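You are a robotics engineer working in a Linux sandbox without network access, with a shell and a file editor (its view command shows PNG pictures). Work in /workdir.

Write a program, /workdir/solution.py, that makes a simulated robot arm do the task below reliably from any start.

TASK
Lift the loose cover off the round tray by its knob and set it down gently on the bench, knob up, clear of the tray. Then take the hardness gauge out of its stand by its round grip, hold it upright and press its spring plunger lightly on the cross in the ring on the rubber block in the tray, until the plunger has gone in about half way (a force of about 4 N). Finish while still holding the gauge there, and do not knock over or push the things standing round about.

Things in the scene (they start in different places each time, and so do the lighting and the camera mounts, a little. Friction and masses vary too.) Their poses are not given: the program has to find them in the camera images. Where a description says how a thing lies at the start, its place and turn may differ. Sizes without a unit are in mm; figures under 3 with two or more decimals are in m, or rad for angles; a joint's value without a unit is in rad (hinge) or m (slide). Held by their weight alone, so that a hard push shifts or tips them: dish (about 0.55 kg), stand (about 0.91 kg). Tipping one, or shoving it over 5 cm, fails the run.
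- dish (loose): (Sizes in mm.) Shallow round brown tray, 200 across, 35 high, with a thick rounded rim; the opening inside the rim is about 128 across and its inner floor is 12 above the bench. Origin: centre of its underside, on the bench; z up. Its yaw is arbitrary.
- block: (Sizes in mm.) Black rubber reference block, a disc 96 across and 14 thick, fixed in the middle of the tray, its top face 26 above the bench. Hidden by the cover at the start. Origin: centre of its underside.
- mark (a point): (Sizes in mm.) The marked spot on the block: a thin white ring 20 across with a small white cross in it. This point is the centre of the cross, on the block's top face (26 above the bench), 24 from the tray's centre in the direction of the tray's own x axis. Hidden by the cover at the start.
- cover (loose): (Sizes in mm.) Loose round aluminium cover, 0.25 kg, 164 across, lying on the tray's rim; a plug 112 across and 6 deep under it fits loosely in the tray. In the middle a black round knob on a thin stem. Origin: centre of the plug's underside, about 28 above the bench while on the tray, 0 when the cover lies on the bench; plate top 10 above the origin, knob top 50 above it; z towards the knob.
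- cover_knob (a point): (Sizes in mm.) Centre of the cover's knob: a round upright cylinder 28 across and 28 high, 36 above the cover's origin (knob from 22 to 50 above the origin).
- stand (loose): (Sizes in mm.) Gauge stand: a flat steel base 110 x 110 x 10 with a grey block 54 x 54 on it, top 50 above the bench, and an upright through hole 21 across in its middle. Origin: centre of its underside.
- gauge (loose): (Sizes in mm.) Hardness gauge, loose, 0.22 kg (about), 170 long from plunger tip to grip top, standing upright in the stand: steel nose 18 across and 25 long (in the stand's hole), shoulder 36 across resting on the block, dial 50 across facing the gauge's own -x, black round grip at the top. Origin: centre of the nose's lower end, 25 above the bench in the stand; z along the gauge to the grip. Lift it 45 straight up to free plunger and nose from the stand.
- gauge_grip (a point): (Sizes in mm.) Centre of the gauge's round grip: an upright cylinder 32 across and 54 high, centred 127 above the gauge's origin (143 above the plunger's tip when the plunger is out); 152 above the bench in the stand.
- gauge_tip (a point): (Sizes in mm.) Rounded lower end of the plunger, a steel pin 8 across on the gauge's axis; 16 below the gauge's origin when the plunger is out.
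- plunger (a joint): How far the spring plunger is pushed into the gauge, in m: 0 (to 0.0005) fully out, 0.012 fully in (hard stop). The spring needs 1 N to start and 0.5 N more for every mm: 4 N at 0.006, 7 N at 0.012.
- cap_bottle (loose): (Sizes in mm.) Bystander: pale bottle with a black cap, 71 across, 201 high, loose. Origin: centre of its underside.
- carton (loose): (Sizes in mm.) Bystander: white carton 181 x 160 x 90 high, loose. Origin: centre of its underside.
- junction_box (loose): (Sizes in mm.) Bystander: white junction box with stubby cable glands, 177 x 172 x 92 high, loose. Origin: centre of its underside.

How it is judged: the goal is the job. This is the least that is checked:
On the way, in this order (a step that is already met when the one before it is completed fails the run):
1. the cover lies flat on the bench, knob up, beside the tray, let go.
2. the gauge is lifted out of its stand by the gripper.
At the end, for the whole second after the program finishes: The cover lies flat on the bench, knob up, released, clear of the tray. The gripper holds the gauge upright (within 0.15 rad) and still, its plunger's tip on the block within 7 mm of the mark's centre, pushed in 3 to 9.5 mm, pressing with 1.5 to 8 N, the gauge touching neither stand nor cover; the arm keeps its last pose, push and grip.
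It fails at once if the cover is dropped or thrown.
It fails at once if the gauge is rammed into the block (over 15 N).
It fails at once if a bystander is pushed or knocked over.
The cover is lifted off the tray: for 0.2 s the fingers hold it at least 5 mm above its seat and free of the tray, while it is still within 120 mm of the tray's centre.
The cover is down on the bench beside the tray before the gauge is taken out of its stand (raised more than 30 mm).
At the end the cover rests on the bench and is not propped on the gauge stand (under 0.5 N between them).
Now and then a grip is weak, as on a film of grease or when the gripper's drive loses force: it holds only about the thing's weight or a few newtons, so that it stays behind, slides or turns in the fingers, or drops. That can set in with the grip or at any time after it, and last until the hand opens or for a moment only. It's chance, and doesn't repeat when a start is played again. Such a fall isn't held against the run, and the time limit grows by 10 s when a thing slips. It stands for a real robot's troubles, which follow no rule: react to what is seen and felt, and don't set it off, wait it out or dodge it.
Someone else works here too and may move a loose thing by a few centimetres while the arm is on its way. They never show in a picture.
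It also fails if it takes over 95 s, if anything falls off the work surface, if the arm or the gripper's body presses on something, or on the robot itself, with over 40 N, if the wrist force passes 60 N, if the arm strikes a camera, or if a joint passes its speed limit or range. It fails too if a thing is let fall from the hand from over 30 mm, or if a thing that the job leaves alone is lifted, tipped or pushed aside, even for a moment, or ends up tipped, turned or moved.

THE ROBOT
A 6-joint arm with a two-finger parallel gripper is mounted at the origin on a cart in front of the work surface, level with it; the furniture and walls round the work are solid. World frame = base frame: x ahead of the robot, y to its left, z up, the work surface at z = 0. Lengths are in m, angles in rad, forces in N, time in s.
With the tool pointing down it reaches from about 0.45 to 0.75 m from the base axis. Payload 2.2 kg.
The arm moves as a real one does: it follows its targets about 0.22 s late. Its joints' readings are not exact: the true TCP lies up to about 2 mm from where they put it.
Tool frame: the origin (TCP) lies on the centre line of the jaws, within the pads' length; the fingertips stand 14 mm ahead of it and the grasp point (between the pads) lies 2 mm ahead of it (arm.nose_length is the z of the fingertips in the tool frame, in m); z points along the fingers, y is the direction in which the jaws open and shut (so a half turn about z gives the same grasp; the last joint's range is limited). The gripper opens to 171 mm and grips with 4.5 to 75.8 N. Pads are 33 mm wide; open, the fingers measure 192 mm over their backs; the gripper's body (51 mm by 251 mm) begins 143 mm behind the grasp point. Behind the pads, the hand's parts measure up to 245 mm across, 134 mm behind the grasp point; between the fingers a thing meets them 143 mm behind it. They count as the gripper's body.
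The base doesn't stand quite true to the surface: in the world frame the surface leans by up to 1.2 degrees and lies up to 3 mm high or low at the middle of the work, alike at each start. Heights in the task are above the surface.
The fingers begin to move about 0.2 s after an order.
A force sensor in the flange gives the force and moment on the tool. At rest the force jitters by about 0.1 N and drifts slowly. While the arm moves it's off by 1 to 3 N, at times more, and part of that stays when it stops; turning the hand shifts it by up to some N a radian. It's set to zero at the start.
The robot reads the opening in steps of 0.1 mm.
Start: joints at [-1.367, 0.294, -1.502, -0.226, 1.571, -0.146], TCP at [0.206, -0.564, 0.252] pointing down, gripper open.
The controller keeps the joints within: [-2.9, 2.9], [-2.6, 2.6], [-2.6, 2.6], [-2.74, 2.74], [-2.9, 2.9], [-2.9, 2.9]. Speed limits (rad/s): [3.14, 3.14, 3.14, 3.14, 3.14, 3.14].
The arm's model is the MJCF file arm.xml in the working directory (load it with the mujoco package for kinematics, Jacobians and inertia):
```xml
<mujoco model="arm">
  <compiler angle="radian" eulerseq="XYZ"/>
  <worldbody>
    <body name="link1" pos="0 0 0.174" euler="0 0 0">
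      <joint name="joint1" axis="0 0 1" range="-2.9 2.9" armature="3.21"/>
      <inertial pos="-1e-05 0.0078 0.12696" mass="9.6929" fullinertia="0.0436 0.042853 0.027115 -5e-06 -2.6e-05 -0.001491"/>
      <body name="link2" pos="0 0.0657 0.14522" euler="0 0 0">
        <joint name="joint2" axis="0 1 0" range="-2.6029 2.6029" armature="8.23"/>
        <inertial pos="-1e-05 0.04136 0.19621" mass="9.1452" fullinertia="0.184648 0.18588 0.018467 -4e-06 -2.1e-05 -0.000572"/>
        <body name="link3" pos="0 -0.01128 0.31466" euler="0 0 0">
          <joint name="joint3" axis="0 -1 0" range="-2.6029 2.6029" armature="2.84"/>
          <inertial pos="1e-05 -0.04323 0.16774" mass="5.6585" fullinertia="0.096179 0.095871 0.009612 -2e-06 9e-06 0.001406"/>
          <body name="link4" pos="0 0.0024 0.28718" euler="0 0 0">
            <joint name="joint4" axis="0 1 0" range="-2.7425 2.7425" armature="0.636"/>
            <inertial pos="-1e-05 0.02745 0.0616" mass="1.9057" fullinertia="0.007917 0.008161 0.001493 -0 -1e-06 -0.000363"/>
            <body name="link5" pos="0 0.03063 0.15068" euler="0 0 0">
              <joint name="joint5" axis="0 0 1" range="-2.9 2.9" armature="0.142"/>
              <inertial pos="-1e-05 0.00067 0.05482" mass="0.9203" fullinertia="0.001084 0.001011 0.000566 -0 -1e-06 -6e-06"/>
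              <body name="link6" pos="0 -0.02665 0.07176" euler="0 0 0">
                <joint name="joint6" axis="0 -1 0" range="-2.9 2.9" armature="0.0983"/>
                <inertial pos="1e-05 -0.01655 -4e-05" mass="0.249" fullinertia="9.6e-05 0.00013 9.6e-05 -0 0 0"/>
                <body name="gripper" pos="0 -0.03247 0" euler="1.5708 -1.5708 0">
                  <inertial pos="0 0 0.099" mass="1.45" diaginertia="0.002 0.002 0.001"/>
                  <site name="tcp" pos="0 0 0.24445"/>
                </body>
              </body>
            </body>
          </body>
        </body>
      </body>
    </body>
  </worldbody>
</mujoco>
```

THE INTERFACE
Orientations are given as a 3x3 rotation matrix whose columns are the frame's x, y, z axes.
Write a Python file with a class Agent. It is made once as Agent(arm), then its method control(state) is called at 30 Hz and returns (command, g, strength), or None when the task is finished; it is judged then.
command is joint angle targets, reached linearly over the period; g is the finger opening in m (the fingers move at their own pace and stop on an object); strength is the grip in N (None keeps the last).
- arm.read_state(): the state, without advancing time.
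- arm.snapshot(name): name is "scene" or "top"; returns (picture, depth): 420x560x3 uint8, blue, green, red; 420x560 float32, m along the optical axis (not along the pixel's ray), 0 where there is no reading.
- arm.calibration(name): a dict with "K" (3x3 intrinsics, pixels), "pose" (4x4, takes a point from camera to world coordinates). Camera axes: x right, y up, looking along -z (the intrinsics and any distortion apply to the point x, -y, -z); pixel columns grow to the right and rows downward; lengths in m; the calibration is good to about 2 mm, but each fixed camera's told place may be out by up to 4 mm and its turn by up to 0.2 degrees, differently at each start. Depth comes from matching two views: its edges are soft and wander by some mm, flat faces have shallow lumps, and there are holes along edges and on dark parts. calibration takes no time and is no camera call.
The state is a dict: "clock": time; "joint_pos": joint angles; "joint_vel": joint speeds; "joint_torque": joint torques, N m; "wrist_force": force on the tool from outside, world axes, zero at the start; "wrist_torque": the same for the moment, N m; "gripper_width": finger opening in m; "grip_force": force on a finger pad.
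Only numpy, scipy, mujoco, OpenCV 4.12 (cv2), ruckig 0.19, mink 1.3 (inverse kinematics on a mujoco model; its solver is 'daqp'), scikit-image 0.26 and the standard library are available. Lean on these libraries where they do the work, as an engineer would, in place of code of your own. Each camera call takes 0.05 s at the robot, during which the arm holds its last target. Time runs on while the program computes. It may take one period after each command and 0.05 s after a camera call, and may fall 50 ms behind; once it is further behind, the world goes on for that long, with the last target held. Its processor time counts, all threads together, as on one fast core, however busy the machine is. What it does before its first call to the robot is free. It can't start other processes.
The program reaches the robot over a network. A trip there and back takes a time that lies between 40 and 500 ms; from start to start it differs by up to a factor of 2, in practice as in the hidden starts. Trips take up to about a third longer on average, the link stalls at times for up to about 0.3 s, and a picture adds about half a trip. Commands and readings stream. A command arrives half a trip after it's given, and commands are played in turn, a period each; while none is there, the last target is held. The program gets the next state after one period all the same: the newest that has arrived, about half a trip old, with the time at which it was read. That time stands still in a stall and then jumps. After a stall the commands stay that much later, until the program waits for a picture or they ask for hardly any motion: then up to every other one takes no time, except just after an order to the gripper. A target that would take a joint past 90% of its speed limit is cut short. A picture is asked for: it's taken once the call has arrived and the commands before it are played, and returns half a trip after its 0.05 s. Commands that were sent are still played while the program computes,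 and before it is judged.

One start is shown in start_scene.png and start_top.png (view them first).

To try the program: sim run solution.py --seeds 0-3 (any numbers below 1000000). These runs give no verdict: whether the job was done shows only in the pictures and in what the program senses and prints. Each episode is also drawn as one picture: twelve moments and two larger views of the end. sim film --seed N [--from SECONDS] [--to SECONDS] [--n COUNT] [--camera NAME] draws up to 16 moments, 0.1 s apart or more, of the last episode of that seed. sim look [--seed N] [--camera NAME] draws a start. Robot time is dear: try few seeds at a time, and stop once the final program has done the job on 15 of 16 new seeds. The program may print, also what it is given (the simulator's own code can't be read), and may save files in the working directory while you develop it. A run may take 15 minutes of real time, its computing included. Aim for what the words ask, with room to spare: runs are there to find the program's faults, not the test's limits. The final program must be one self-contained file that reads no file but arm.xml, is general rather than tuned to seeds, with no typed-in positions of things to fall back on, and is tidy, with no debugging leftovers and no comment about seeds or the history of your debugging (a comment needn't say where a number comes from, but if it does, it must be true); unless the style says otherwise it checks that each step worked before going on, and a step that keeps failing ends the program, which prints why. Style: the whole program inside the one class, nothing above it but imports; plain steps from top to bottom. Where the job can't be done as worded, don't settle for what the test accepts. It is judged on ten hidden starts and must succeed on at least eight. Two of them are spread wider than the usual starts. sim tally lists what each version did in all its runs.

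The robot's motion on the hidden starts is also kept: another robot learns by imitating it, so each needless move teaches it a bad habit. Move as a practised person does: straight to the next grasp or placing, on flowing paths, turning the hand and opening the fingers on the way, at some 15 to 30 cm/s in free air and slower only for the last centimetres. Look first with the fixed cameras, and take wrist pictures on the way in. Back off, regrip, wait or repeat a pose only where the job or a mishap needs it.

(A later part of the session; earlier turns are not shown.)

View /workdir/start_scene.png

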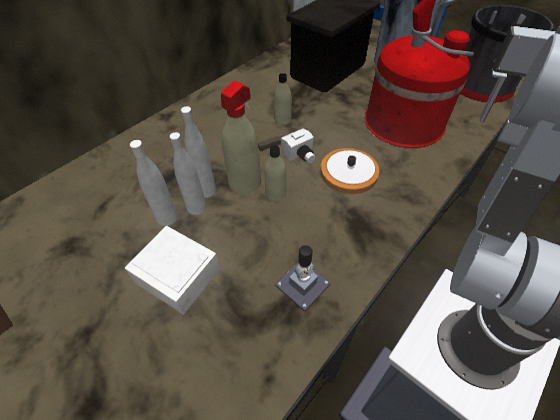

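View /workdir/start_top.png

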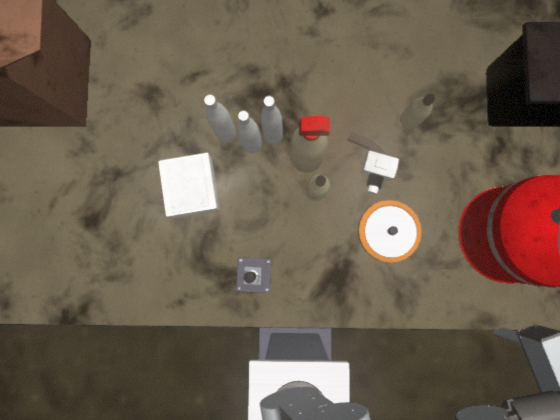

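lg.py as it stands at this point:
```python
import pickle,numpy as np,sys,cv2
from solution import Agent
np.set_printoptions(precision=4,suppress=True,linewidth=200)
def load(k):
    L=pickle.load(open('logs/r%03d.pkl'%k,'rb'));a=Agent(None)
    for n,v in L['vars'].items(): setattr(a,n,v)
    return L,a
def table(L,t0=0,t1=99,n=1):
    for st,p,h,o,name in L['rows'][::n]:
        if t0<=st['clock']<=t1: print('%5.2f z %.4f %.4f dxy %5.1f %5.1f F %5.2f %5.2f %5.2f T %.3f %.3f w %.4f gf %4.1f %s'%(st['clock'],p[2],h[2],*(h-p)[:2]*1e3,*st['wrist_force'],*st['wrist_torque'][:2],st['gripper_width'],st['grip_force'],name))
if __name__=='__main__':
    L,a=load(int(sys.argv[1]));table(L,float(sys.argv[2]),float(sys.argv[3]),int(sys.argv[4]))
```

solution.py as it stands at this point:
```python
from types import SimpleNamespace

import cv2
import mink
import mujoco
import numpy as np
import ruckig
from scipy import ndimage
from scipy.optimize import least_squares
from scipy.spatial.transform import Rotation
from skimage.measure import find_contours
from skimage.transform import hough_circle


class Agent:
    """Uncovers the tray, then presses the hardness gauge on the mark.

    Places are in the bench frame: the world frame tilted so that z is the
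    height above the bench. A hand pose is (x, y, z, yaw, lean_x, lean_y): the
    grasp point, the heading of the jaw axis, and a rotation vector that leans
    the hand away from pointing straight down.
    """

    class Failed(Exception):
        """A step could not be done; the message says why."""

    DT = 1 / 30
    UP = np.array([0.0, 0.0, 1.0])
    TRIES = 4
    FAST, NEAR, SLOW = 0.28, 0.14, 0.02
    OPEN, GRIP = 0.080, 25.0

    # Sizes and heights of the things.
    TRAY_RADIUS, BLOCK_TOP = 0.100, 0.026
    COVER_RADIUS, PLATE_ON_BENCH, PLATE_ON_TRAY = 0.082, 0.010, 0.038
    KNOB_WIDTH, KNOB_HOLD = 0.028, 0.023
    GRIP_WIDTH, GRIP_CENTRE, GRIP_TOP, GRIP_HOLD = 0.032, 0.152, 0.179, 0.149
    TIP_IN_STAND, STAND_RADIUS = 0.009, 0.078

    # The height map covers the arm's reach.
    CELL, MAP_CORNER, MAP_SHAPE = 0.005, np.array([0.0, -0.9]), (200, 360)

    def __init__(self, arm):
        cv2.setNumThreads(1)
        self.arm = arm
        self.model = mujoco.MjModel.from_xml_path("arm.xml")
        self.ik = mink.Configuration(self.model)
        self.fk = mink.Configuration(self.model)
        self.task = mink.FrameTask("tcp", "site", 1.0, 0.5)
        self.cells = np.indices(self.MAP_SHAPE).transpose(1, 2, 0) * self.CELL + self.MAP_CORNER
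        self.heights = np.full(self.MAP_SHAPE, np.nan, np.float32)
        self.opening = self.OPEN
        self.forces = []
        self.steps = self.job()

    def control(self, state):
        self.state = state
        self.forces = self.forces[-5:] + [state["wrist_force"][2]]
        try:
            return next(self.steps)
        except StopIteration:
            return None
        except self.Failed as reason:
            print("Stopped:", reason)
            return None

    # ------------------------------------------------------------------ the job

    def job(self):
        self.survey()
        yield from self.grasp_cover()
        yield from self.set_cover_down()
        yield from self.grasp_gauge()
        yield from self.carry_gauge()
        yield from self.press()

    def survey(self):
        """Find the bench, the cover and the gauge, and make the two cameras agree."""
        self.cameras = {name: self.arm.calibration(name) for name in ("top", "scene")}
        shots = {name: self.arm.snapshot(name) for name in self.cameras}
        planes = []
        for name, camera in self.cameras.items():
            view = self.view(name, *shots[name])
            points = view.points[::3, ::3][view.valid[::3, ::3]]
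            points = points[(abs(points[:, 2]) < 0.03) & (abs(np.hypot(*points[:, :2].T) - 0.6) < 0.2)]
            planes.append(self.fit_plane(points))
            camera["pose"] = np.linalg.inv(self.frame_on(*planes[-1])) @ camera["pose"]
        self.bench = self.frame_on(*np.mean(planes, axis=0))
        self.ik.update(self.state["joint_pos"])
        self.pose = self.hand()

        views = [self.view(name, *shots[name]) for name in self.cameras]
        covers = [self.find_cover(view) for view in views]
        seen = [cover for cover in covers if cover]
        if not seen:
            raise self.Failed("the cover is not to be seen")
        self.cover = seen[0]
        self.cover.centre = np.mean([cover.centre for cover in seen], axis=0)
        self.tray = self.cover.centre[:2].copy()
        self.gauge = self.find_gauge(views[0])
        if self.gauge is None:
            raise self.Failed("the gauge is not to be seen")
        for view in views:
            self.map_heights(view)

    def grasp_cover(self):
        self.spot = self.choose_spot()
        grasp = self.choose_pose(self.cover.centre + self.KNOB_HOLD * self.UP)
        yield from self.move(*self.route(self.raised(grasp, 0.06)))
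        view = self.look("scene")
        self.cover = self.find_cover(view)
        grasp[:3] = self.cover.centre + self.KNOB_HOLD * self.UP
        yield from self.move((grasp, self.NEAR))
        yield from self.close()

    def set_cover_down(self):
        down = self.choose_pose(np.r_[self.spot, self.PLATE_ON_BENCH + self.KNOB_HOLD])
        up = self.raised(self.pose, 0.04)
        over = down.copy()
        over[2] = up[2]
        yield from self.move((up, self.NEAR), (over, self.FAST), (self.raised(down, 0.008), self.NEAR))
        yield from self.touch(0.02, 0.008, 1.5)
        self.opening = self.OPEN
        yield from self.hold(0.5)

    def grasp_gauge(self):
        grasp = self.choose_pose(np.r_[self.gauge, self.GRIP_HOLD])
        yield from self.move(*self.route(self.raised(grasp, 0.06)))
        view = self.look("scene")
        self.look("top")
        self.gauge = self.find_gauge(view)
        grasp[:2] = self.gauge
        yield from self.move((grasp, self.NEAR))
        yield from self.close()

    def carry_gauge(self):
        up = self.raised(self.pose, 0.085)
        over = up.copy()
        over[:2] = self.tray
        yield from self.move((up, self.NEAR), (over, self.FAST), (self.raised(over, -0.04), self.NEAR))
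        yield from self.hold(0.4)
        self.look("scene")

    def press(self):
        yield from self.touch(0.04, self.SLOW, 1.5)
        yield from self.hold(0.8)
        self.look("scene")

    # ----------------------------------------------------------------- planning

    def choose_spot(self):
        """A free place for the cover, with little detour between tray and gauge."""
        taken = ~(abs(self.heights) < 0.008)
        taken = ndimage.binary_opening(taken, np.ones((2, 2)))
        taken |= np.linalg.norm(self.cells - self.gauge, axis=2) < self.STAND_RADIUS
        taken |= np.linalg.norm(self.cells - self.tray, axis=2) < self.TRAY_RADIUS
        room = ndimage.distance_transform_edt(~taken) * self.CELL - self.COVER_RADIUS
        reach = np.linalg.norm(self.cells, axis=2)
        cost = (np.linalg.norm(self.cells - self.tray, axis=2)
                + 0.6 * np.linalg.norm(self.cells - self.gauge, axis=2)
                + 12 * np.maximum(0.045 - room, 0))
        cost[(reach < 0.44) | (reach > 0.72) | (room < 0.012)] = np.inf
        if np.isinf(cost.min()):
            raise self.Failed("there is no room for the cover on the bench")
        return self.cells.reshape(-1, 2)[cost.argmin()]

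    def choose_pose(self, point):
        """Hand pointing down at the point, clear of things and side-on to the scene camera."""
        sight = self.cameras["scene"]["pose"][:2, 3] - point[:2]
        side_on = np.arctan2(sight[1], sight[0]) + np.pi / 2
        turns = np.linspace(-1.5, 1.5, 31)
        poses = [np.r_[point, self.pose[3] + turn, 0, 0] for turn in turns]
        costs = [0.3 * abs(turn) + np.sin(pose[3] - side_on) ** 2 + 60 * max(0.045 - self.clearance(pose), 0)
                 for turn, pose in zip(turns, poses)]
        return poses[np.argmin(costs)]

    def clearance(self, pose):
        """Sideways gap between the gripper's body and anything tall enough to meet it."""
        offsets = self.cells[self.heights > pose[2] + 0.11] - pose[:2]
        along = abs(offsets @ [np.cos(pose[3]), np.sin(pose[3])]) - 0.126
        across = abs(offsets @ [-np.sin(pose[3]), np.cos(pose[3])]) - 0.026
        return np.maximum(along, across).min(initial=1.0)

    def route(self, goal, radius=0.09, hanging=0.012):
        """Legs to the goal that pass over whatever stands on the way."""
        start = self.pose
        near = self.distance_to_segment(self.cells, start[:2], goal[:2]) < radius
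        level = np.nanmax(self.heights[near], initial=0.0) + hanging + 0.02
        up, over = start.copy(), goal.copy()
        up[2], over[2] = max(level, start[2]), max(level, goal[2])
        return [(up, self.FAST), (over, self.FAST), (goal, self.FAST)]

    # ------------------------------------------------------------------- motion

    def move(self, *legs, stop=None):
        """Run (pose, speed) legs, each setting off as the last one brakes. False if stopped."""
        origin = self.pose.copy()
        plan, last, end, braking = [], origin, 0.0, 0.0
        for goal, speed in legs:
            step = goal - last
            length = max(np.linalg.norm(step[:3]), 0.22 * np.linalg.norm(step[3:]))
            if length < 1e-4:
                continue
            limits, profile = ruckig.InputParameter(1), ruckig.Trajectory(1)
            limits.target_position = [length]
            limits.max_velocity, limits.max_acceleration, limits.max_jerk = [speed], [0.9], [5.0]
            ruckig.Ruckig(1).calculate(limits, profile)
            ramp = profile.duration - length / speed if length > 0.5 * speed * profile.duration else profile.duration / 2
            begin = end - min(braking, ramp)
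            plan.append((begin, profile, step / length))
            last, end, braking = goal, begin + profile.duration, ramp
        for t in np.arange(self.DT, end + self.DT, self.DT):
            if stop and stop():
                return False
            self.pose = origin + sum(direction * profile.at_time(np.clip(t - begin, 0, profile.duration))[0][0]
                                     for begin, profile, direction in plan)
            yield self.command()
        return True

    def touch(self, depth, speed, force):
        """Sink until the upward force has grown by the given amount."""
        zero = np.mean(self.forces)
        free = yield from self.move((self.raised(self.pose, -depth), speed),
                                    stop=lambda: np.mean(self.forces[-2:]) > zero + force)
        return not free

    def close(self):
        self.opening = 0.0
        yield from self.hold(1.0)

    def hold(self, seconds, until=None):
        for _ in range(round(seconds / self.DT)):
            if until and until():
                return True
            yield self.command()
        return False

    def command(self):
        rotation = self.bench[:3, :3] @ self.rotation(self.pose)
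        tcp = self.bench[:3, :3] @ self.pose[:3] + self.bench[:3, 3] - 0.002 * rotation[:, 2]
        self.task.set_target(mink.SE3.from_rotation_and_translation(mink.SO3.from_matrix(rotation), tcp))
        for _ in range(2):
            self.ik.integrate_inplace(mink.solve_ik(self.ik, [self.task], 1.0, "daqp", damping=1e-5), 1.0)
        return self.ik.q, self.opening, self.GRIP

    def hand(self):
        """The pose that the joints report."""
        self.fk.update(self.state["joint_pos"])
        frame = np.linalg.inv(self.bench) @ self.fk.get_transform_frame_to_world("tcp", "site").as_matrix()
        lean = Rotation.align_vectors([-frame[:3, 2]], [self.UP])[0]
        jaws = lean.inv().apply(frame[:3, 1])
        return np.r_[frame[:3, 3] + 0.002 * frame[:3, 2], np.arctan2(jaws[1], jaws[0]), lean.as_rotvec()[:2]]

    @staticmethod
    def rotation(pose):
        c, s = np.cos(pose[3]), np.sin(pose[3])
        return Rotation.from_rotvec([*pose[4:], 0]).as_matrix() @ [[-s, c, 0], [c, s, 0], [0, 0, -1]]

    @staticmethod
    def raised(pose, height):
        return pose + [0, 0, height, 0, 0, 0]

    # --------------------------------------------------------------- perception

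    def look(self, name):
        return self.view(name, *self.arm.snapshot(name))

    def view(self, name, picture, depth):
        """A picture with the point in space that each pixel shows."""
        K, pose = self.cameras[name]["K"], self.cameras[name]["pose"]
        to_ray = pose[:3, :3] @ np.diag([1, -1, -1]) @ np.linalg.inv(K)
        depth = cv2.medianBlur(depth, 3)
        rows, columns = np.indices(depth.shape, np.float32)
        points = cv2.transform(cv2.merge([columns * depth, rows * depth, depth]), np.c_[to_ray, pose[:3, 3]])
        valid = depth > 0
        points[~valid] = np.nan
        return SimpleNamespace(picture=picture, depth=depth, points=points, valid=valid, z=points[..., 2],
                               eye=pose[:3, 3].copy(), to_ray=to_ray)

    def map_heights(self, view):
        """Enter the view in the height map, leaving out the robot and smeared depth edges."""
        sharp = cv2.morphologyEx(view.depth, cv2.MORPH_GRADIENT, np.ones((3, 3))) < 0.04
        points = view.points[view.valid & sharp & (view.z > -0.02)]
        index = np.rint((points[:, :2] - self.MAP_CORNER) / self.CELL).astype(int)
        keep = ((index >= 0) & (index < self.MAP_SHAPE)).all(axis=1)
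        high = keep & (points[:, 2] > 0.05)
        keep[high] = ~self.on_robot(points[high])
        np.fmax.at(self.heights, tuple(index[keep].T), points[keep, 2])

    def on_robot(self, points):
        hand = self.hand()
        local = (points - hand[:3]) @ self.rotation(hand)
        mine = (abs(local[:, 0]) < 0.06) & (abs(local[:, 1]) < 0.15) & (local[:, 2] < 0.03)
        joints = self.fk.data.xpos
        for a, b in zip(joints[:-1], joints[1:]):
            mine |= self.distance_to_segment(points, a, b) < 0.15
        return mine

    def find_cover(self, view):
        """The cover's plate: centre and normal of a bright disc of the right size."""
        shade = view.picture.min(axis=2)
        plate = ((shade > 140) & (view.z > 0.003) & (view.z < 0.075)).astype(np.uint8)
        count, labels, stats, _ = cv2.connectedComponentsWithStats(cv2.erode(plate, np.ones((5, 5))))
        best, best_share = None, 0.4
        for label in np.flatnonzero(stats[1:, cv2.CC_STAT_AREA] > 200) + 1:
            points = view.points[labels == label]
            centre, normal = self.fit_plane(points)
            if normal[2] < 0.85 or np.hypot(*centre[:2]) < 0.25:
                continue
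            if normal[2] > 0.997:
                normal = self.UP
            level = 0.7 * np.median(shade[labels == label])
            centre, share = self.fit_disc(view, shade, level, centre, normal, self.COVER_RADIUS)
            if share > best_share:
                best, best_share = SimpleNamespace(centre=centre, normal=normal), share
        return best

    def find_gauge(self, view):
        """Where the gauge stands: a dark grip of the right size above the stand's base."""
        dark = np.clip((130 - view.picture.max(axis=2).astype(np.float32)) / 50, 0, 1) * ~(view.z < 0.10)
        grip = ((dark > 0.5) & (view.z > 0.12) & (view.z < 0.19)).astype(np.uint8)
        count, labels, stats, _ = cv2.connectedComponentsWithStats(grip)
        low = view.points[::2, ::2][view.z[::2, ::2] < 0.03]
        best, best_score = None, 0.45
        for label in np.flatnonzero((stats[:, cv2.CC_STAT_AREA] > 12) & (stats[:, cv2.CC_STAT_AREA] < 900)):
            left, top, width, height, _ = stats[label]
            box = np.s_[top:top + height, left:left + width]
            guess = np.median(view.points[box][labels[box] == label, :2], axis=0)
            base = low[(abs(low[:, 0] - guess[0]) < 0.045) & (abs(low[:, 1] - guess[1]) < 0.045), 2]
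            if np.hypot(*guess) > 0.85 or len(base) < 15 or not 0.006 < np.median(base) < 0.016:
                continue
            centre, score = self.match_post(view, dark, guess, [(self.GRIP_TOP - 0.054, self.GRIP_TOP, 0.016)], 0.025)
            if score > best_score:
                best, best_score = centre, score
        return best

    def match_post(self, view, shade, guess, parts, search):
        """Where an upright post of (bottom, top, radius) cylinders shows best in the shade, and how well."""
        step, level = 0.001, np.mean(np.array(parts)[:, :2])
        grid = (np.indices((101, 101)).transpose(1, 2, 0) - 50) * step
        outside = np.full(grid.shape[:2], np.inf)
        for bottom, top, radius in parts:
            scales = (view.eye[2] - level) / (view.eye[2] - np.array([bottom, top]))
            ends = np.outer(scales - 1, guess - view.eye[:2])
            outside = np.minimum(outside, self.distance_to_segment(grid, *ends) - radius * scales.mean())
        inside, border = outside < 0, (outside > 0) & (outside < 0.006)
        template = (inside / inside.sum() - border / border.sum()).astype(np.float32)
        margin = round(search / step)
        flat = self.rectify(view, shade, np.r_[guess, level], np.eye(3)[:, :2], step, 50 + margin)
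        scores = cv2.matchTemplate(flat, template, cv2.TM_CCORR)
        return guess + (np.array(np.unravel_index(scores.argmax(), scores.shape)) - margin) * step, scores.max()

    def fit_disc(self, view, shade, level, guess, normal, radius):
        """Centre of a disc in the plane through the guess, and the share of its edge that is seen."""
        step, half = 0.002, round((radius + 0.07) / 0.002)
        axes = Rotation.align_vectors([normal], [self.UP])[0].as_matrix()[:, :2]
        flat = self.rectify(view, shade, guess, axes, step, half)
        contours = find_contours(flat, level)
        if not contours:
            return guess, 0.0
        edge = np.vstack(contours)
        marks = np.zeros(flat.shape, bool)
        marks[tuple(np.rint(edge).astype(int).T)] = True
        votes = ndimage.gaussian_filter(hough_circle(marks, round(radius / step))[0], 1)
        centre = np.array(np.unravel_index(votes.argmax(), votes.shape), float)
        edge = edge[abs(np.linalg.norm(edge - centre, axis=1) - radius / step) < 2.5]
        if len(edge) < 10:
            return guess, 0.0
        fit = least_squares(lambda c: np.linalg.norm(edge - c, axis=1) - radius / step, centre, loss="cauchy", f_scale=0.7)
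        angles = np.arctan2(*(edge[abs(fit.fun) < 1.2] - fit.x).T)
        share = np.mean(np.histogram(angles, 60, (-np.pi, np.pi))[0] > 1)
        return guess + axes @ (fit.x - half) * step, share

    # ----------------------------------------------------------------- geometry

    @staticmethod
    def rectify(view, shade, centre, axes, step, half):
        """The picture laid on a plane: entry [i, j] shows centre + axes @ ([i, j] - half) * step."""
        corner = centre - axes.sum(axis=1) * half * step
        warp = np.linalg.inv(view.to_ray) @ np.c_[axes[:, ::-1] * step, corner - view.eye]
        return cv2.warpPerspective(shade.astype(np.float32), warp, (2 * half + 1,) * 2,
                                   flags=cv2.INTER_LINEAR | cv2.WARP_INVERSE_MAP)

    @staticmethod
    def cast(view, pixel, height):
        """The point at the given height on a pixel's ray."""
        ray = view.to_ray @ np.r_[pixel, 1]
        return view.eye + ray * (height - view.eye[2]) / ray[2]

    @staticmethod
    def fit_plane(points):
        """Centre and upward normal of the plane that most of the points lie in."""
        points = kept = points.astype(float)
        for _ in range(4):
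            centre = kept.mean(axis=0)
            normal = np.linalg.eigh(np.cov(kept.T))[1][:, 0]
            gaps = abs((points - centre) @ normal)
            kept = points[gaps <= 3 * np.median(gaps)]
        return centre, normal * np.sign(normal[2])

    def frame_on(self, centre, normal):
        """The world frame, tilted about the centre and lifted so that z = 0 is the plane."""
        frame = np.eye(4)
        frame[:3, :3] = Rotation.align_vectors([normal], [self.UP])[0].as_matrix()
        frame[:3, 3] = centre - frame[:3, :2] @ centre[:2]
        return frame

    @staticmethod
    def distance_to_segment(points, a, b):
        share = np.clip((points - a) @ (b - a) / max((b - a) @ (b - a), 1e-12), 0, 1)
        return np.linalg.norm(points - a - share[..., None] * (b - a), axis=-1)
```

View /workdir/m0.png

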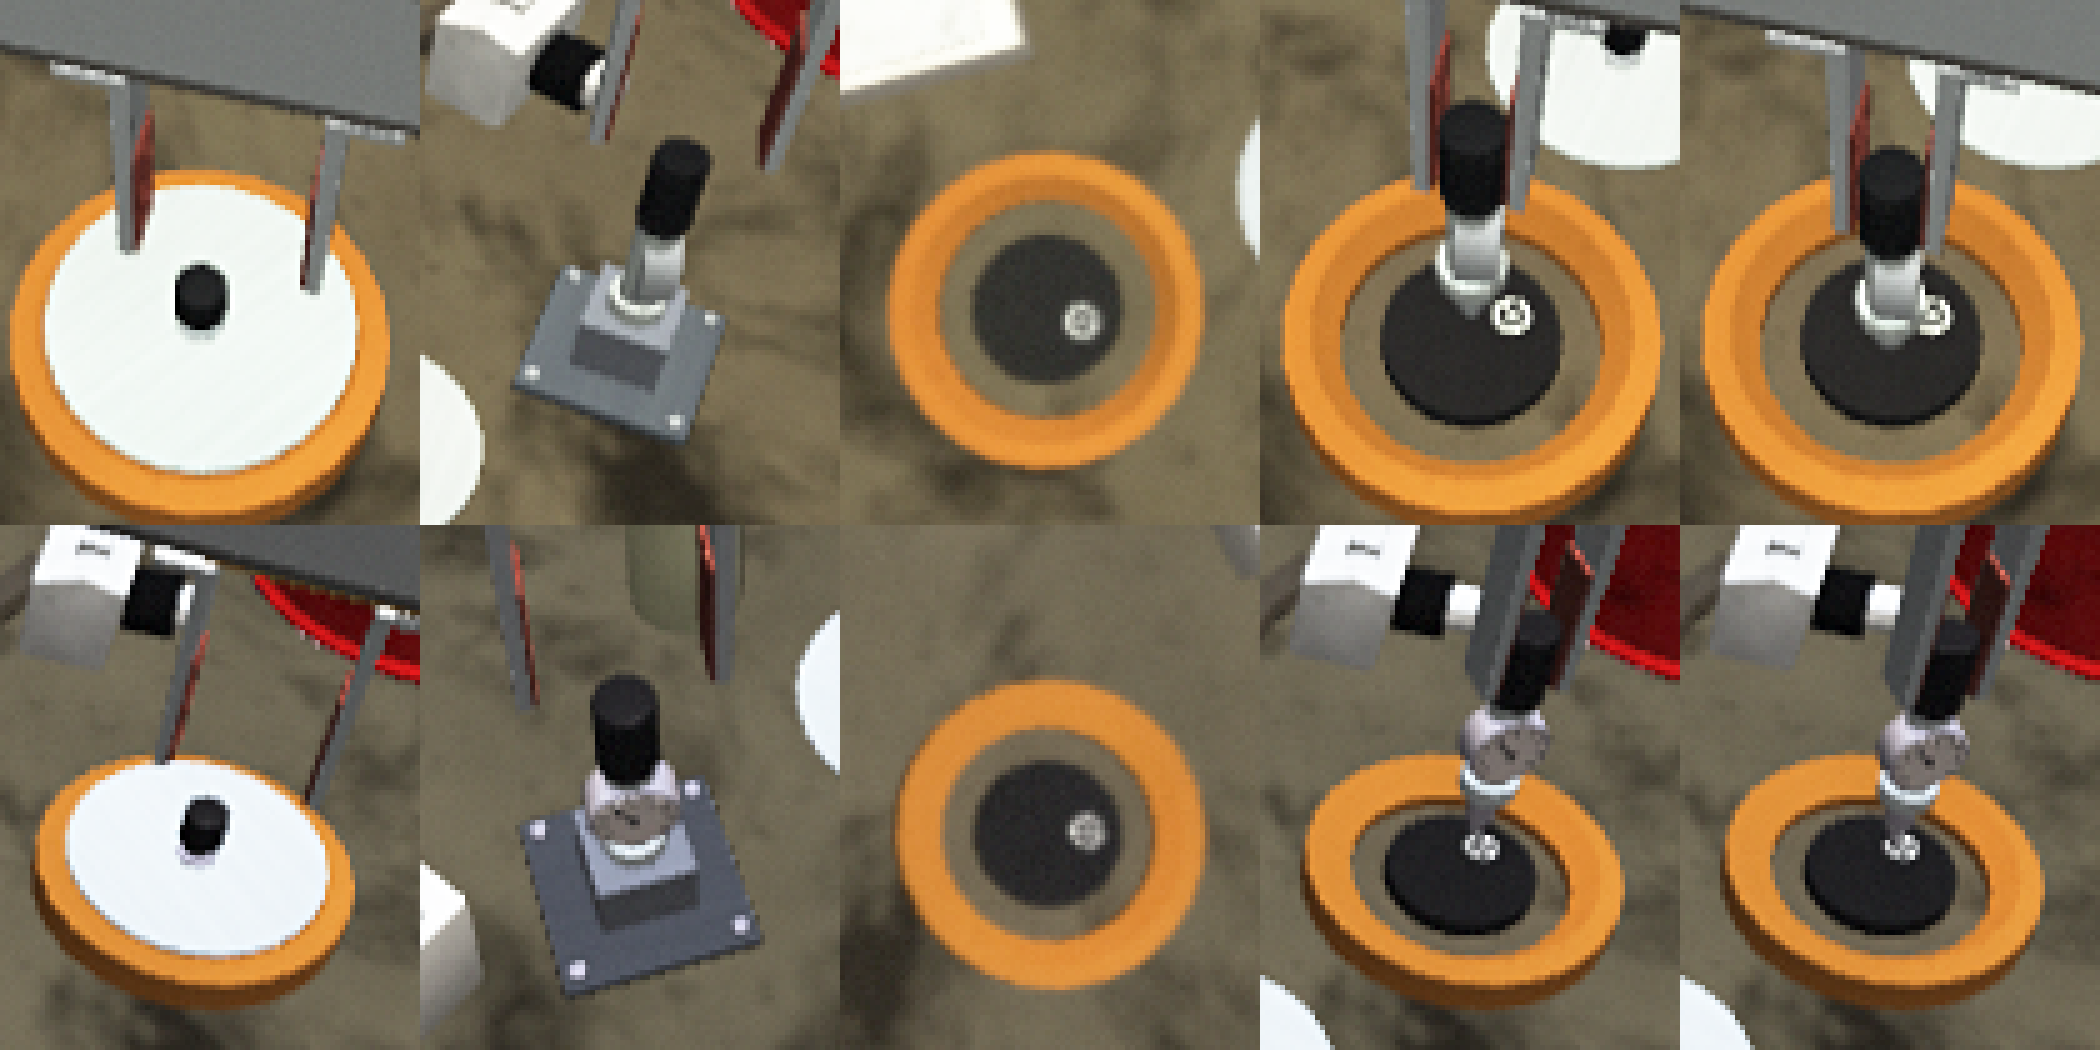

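```bash
cd /workdir; python - <<'E'
s=open('solution.py').read()
a=s.index('    def match_post');b=s.index('    def fit_disc')
s=s[:a]+'''    def find_block(self, view):
        """Centre of the black block, looked for round the tray's last known place."""
        shade = view.picture.max(axis=2)
        guess = np.r_[self.tray, self.BLOCK_TOP]
        centre, share = self.fit_disc(view, shade, 85, guess, self.UP, 0.048)
        return centre[:2] if share > 0.3 else None

    def find_mark(self, view, block):
        """Centre of the white ring, if it shows with nothing but black round it."""
        step, half = 0.001, 45
        flat = self.rectify(view, view.picture.min(axis=2), np.r_[block, self.BLOCK_TOP], np.eye(3)[:, :2], step, half)
        offsets = (np.indices(flat.shape).transpose(1, 2, 0) - half) * step
        radii = np.linalg.norm(offsets, axis=2)
        white = np.clip((flat - np.median(flat[radii < 0.04]) - 25) / 60, 0, 1).astype(np.float32)
        inside, border = radii < 0.011, (radii > 0.014) & (radii < 0.018)
        scores = cv2.filter2D(white, -1, inside / inside.sum() - border / border.sum())
        scores[abs(radii - 0.024) > 0.005] = 0
        gaps = np.linalg.norm(offsets - offsets.reshape(-1, 2)[scores.argmax()], axis=2)
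        if scores.max() < 0.45 or white[(gaps > 0.015) & (gaps < 0.018)].mean() > 0.05:
            return None
        return block + np.average(offsets[gaps < 0.015], axis=0, weights=white[gaps < 0.015])

    def find_tip(self, view, guess):
        """Where the plunger is, given its height, from the outline of the steel parts above it."""
        blue, _, red = cv2.split(view.picture.astype(np.float32))
        steel = np.clip((2 * blue - red - 50) / 40, 0, 1)
        parts = np.array([(0.004, 0.016, 0.004), (0.016, 0.041, 0.009), (0.041, 0.047, 0.018)]) + [guess[2], guess[2], 0]
        centre, score = self.match_post(view, steel, guess[:2], parts, 0.03, open_top=True)
        return np.r_[centre, guess[2]], score

    def match_post(self, view, shade, guess, parts, search, open_top=False):
        """Where an upright post of (bottom, top, radius) cylinders shows best in the shade, and how well."""
        step, level = 0.001, np.mean(np.array(parts)[:, :2])
        grid = (np.indices((101, 101)).transpose(1, 2, 0) - 50) * step
        outside = np.full(grid.shape[:2], np.inf)
        for bottom, top, radius in parts:
            scales = (view.eye[2] - level) / (view.eye[2] - np.array([bottom, top]))
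            ends = np.outer(scales - 1, guess - view.eye[:2])
            outside = np.minimum(outside, self.distance_to_segment(grid, *ends) - radius * scales.mean())
        counted = (grid - ends[1]) @ (guess - view.eye[:2]) < 0 if open_top else True
        inside, border = counted & (outside < 0), counted & (outside > 0) & (outside < 0.006)
        template = (inside / inside.sum() - border / border.sum()).astype(np.float32)
        margin = round(search / step)
        flat = self.rectify(view, shade, np.r_[guess, level], np.eye(3)[:, :2], step, 50 + margin)
        scores = cv2.matchTemplate(flat, template, cv2.TM_CCORR)
        return guess + (np.array(np.unravel_index(scores.argmax(), scores.shape)) - margin) * step, scores.max()

'''+s[b:]
open('solution.py','w').write(s)
E
python -c "
from lg import *
import time
for k in (0,1):
  L,a=load(k)
  for j,(n,(im,dep),st,i) in enumerate(L['pics']):
    v=a.view(n,im,dep);a.state=st;h=a.hand()
    t=time.time();b=a.find_block(v);m=None if b is None else a.find_mark(v,b);t=time.time()-t
    c=a.find_cover(v)
    print(k,j,n,'hand',h[:4],'block',b,'mark',m,None if m is None else np.linalg.norm(m-b),'cover',c and c.centre,'gauge',a.find_gauge(v),round(t,3))
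    if j>=5:
      g=h[:3]-[0,0,.14]
      if j==6: g[2]=.026-.006
      tip,sc=a.find_tip(v,g);print('     tip-hand',tip-g,sc,'camdir',(v.eye-g)[:2]/np.linalg.norm((v.eye-g)[:2]))
  print(a.spot)
"; python lg.py 1 7 10 2 | cut -c1-120;  python lg.py 1 15 20 3 | cut -c1-120
```

```text
0 0 top hand [ 0.2043 -0.5522  0.2571 -2.7917] block None mark None None cover [0.4942 0.1878 0.0371] gauge [ 0.4919 -0.1895] 0.015
0 1 scene hand [ 0.2042 -0.5522  0.257  -2.7918] block None mark None None cover [0.4997 0.183  0.0372] gauge [ 0.4981 -0.1969] 0.011
0 2 scene hand [ 0.4934  0.1796  0.1203 -2.5921] block None mark None None cover [0.4997 0.1831 0.0371] gauge None 0.011
0 3 scene hand [ 0.4929 -0.1873  0.2113 -2.5858] block [0.4986 0.1875] mark [0.4924 0.1629] 0.025362037349471015 cover [ 0.5734 -0.0193  0.0103] gauge [ 0.4984 -0.1967] 0.029
0 4 top hand [ 0.4922 -0.1886  0.2094 -2.5899] block [0.4946 0.19  ] mark [0.4864 0.1681] 0.02334858242639703 cover [ 0.5678 -0.0146  0.0092] gauge [ 0.4916 -0.1898] 0.027
0 5 scene hand [ 0.4971  0.1854  0.1946 -2.5919] block [0.4969 0.1892] mark None None cover [ 0.5734 -0.0195  0.0096] gauge None 0.027
     tip-hand [0.002 0.003 0.   ] 0.7608276 camdir [-0.6774  0.7356]
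0 6 scene hand [ 0.4972  0.1854  0.1575 -2.5918] block [0.4971 0.189 ] mark None None cover None gauge None 0.027
     tip-hand [0.    0.005 0.   ] 0.7038241 camdir [-0.6776  0.7354]
[ 0.57 -0.02]
1 0 top hand [ 0.2043 -0.553   0.253  -2.7917] block None mark None None cover [ 0.5064 -0.2448  0.0369] gauge [0.5681 0.1991] 0.011
1 1 scene hand [ 0.2042 -0.553   0.2529 -2.7918] block None mark None None cover [ 0.5091 -0.2465  0.0362] gauge [0.5684 0.1953] 0.013
1 2 scene hand [ 0.503  -0.249   0.1206 -2.79  ] block None mark None None cover [ 0.5086 -0.2456  0.0367] gauge [0.5687 0.195 ] 0.013
1 3 scene hand [ 0.5671  0.197   0.2104 -2.1923] block [ 0.4991 -0.178 ] mark None None cover [ 0.532  -0.0145  0.0102] gauge [0.5689 0.1953] 0.029
1 4 top hand [ 0.5681  0.1982  0.2097 -2.1926] block [ 0.5054 -0.2412] mark [ 0.5065 -0.2666] 0.025409036974691972 cover [ 0.531  -0.0136  0.0097] gauge None 0.028
1 5 scene hand [ 0.508  -0.2456  0.1948 -2.1915] block [ 0.5033 -0.2325] mark None None cover [ 0.5319 -0.0143  0.0104] gauge None 0.028
     tip-hand [ 0.002 -0.005  0.   ] 0.74794143 camdir [-0.3878  0.9218]
1 6 scene hand [ 0.5078 -0.2457  0.1893 -2.1917] block [ 0.5033 -0.2325] mark None None cover [ 0.5319 -0.0142  0.0105] gauge None 0.029
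     tip-hand [ 0.012 -0.03   0.   ] 0.6745251 camdir [-0.3875  0.9219]
[ 0.53  -0.015]
 7.04 z 0.0397 0.0458 dxy  -1.4   0.2 F -0.95 -1.42 -2.64 T -0.113 0.112 w 0.0275 gf 25.0 set_cover_down/touch/move
 7.12 z 0.0392 0.0430 dxy  -0.8   0.1 F -1.79 -2.26 -1.74 T -0.115 0.089 w 0.0275 gf 25.0 set_cover_down/touch/move
 7.19 z 0.0387 0.0426 dxy   0.1  -0.0 F -1.57 -1.79 -1.19 T -0.123 0.078 w 0.0275 gf 25.0 set_cover_down/touch/move
 7.25 z 0.0381 0.0423 dxy   0.6  -0.1 F -1.51 -2.44 -0.84 T -0.130 0.094 w 0.0275 gf 25.0 set_cover_down/touch/move
 7.32 z 0.0376 0.0417 dxy   0.7  -0.1 F -1.99 -1.88 -1.29 T -0.142 0.130 w 0.0275 gf 25.0 set_cover_down/touch/move
 7.39 z 0.0371 0.0408 dxy   0.5  -0.1 F -1.13 -2.65 -2.18 T -0.144 0.110 w 0.0275 gf 25.0 set_cover_down/touch/move
 7.46 z 0.0365 0.0400 dxy   0.3  -0.0 F -1.49 -2.14 -1.70 T -0.111 0.120 w 0.0275 gf 25.0 set_cover_down/touch/move
 7.53 z 0.0360 0.0393 dxy   0.3  -0.0 F -1.72 -1.60 -1.36 T -0.085 0.095 w 0.0275 gf 25.0 set_cover_down/touch/move
 7.58 z 0.0355 0.0387 dxy   0.2  -0.0 F -1.38 -1.91 -1.72 T -0.102 0.092 w 0.0275 gf 25.0 set_cover_down/touch/move
 7.66 z 0.0349 0.0380 dxy   0.2  -0.0 F -1.46 -1.56 -1.82 T -0.107 0.097 w 0.0275 gf 25.0 set_cover_down/touch/move
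 7.72 z 0.0344 0.0374 dxy   0.1  -0.0 F -1.55 -1.97 -2.13 T -0.122 0.108 w 0.0275 gf 25.0 set_cover_down/touch/move
 7.79 z 0.0339 0.0368 dxy   0.1  -0.0 F -1.86 -1.63 -1.15 T -0.100 0.122 w 0.0275 gf 25.0 set_cover_down/touch/move
 7.86 z 0.0333 0.0362 dxy   0.1   0.0 F -1.57 -1.86 -2.14 T -0.136 0.111 w 0.0275 gf 25.0 set_cover_down/touch/move
 7.92 z 0.0328 0.0357 dxy   0.1  -0.0 F -1.33 -1.82 -1.83 T -0.111 0.128 w 0.0275 gf 25.0 set_cover_down/touch/move
 7.98 z 0.0323 0.0352 dxy   0.0   0.0 F -1.61 -1.42 -1.84 T -0.092 0.106 w 0.0275 gf 25.0 set_cover_down/touch/move
 8.06 z 0.0317 0.0346 dxy   0.0  -0.0 F -1.18 -1.14 -1.48 T -0.093 0.094 w 0.0275 gf 25.0 set_cover_down/touch/move
 8.10 z 0.0312 0.0342 dxy   0.0   0.0 F -1.44 -1.00 -1.21 T -0.062 0.100 w 0.0275 gf 25.0 set_cover_down/touch/move
 8.10 z 0.0307 0.0342 dxy   0.0   0.0 F -1.44 -1.00 -1.21 T -0.062 0.100 w 0.0275 gf 25.0 set_cover_down/touch/move
 8.26 z 0.0304 0.0336 dxy   0.7  -0.3 F -2.21 -0.57  3.20 T -0.109 0.556 w 0.0275 gf 24.9 set_cover_down/hold
 8.32 z 0.0304 0.0334 dxy   1.0  -0.4 F -2.25 -0.93  4.98 T -0.137 0.622 w 0.0275 gf 24.9 set_cover_down/hold
 8.38 z 0.0304 0.0332 dxy   1.1  -0.4 F -2.12 -0.98  5.74 T -0.166 0.677 w 0.0275 gf 24.9 set_cover_down/hold
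 8.46 z 0.0304 0.0330 dxy   1.3  -0.4 F -1.77 -0.83  6.05 T -0.192 0.629 w 0.0275 gf 25.0 set_cover_down/hold
 8.53 z 0.0304 0.0328 dxy   1.6  -0.5 F -1.99 -1.03  7.55 T -0.216 0.714 w 0.0275 gf 25.0 set_cover_down/hold
 8.58 z 0.0304 0.0327 dxy   1.8  -0.6 F -2.34 -0.40  9.91 T -0.205 0.963 w 0.0275 gf 25.0 set_cover_down/hold
 8.65 z 0.0304 0.0327 dxy   2.0  -0.7 F -2.48 -0.76 10.38 T -0.198 0.920 w 0.0275 gf 25.0 set_cover_down/hold
 8.72 z 0.0304 0.0311 dxy   0.5  -0.3 F -0.22 -2.57 -0.36 T -0.172 0.137 w 0.0318 gf  0.0 set_cover_down/hold
 8.79 z 0.0306 0.0303 dxy  -0.2   0.0 F -1.39 -1.34  0.44 T -0.047 0.113 w 0.0402 gf  0.0 grasp_gauge/move
 8.86 z 0.0324 0.0303 dxy  -0.1  -0.1 F -1.77 -1.79  0.43 T -0.098 0.106 w 0.0485 gf  0.0 grasp_gauge/move
 8.93 z 0.0370 0.0302 dxy  -0.2   0.0 F -1.62 -1.77  0.21 T -0.099 0.120 w 0.0569 gf  0.0 grasp_gauge/move
 8.99 z 0.0456 0.0304 dxy  -0.1  -0.1 F -1.52 -2.18  0.57 T -0.124 0.093 w 0.0653 gf  0.0 grasp_gauge/move
 9.06 z 0.0582 0.0302 dxy  -0.2   0.0 F -1.67 -1.48  0.22 T -0.078 0.109 w 0.0738 gf  0.0 grasp_gauge/move
 9.10 z 0.0743 0.0302 dxy  -0.2  -0.0 F -1.93 -1.78  0.43 T -0.082 0.100 w 0.0775 gf  0.0 grasp_gauge/move
 9.19 z 0.0923 0.0301 dxy  -0.8   0.1 F -0.82 -1.68  0.35 T -0.086 0.046 w 0.0797 gf  0.0 grasp_gauge/move
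 9.26 z 0.1110 0.0311 dxy  -1.9   0.3 F -1.24 -1.67 -0.62 T -0.066 0.070 w 0.0799 gf  0.0 grasp_gauge/move
 9.28 z 0.1296 0.0322 dxy  -2.2   0.4 F -1.88 -1.73 -0.66 T -0.073 0.088 w 0.0800 gf  0.0 grasp_gauge/move
 9.28 z 0.1483 0.0322 dxy  -2.2   0.4 F -1.88 -1.73 -0.66 T -0.073 0.088 w 0.0800 gf  0.0 grasp_gauge/move
 9.46 z 0.1666 0.0534 dxy  -1.9   0.4 F -1.80 -0.55 -2.05 T -0.120 0.097 w 0.0800 gf  0.0 grasp_gauge/move
 9.53 z 0.1833 0.0672 dxy  -1.8  -1.6 F -1.51 -2.24 -2.46 T -0.141 0.104 w 0.0800 gf  0.0 grasp_gauge/move
 9.57 z 0.1969 0.0790 dxy  -1.5  -6.6 F -1.82 -2.23  0.10 T -0.102 0.054 w 0.0800 gf  0.0 grasp_gauge/move
 9.66 z 0.2066 0.0977 dxy  -2.8 -15.6 F -1.08 -2.98  0.57 T -0.114 0.093 w 0.0800 gf  0.0 grasp_gauge/move
 9.72 z 0.2122 0.1113 dxy  -5.6 -28.3 F  0.36 -0.91 -1.09 T -0.103 0.108 w 0.0800 gf  0.0 grasp_gauge/move
 9.79 z 0.2146 0.1309 dxy  -8.0 -44.4 F -0.24 -3.32 -0.70 T -0.083 0.050 w 0.0800 gf  0.0 grasp_gauge/move
 9.85 z 0.2151 0.1468 dxy -10.7 -62.1 F -1.19 -2.35  1.10 T -0.105 0.091 w 0.0800 gf  0.0 grasp_gauge/move
 9.93 z 0.2151 0.1664 dxy -13.1 -79.5 F -0.99 -1.27  0.93 T -0.231 0.065 w 0.0800 gf  0.0 grasp_gauge/move
 9.99 z 0.2151 0.1820 dxy -15.4 -94.5 F -1.35 -2.83  0.91 T -0.222 0.112 w 0.0800 gf  0.0 grasp_gauge/move
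15.00 z 0.2340 0.2341 dxy  13.6  97.5 F  0.70  0.27 -3.01 T -0.098 0.075 w 0.0315 gf 25.0 carry_gauge/move
15.10 z 0.2340 0.2341 dxy  13.5  97.6 F -1.08  0.52 -3.36 T -0.120 0.096 w 0.0315 gf 25.0 carry_gauge/move
15.20 z 0.2340 0.2342 dxy  13.5  97.8 F -4.48 -1.42 -2.54 T -0.075 0.120 w 0.0315 gf 25.0 carry_gauge/move
15.26 z 0.2340 0.2342 dxy  15.0 109.3 F -2.98 -0.56 -3.62 T -0.063 0.040 w 0.0315 gf 25.0 carry_gauge/move
15.40 z 0.2340 0.2342 dxy  12.8  96.1 F -0.70 -2.18 -3.98 T -0.080 0.094 w 0.0315 gf 25.0 carry_gauge/move
15.50 z 0.2338 0.2344 dxy  11.9  90.1 F -2.84 -5.60 -3.52 T -0.597 0.164 w 0.0315 gf 25.0 carry_gauge/move
15.58 z 0.2304 0.2342 dxy  11.4  87.6 F -1.30  1.59 -4.08 T 0.260 0.011 w 0.0315 gf 25.0 carry_gauge/move
15.70 z 0.2208 0.2345 dxy   8.4  65.1 F -1.09 -1.70 -5.19 T -0.093 0.104 w 0.0315 gf 25.0 carry_gauge/move
15.80 z 0.2084 0.2344 dxy   5.2  41.9 F -0.81 -3.04 -4.04 T -0.188 0.084 w 0.0315 gf 25.0 carry_gauge/move
15.90 z 0.1983 0.2337 dxy   2.3  22.5 F -2.97 -3.94 -2.96 T -0.314 0.129 w 0.0315 gf 25.0 carry_gauge/move
16.00 z 0.1943 0.2304 dxy   0.9  10.0 F -1.81 -3.60 -1.67 T -0.281 0.127 w 0.0315 gf 25.0 carry_gauge/move
16.09 z 0.1940 0.2242 dxy   1.1   4.0 F -1.00 -2.36 -0.08 T -0.187 0.079 w 0.0315 gf 25.0 carry_gauge/move
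16.19 z 0.1940 0.2129 dxy   0.3   2.1 F -1.11 -1.80 -3.85 T -0.098 0.076 w 0.0315 gf 25.0 carry_gauge/hold
16.30 z 0.1940 0.2018 dxy  -0.7   1.6 F -0.76 -1.73 -3.05 T -0.068 0.111 w 0.0315 gf 25.0 carry_gauge/hold
16.40 z 0.1940 0.1968 dxy  -0.6   1.1 F -1.18 -2.35 -3.66 T -0.125 0.070 w 0.0315 gf 25.0 carry_gauge/hold
16.50 z 0.1940 0.1958 dxy   0.2   0.4 F -0.42 -2.00 -2.40 T -0.129 0.026 w 0.0315 gf 25.0 carry_gauge/hold
16.77 z 0.1932 0.1946 dxy   0.2  -0.0 F -1.45 -1.58 -2.07 T -0.073 0.077 w 0.0315 gf 25.0 press/touch/move
16.88 z 0.1913 0.1943 dxy   0.1  -0.0 F -1.53 -1.61 -1.79 T -0.067 0.098 w 0.0315 gf 25.0 press/touch/move
16.98 z 0.1893 0.1942 dxy   0.1  -0.1 F -1.16 -1.62 -1.55 T -0.069 0.101 w 0.0315 gf 25.0 press/touch/move
17.08 z 0.1893 0.1935 dxy   0.2  -0.1 F -1.57 -1.84 -1.46 T -0.085 0.116 w 0.0315 gf 25.0 press/hold
17.18 z 0.1893 0.1917 dxy   0.0  -0.1 F -0.73 -1.22 -2.05 T -0.051 0.080 w 0.0315 gf 25.0 press/hold
17.27 z 0.1893 0.1901 dxy  -0.2   0.1 F -0.40 -1.04 -2.42 T -0.080 0.060 w 0.0315 gf 25.0 press/hold
17.37 z 0.1893 0.1894 dxy  -0.2   0.1 F -1.52 -1.03 -2.49 T -0.053 0.083 w 0.0315 gf 25.0 press/hold
17.48 z 0.1893 0.1895 dxy   0.0  -0.1 F -1.50 -1.38 -2.98 T -0.088 0.088 w 0.0315 gf 25.0 press/hold
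17.57 z 0.1893 0.1895 dxy   0.0  -0.1 F -1.56 -1.41 -2.85 T -0.094 0.083 w 0.0315 gf 25.0 press/hold
17.66 z 0.1893 0.1894 dxy   0.0  -0.1 F -1.62 -1.19 -3.03 T -0.089 0.093 w 0.0315 gf 25.0 press/hold
17.77 z 0.1893 0.1894 dxy   0.0  -0.1 F -1.50 -1.04 -3.23 T -0.093 0.091 w 0.0315 gf 25.0 press/hold
```

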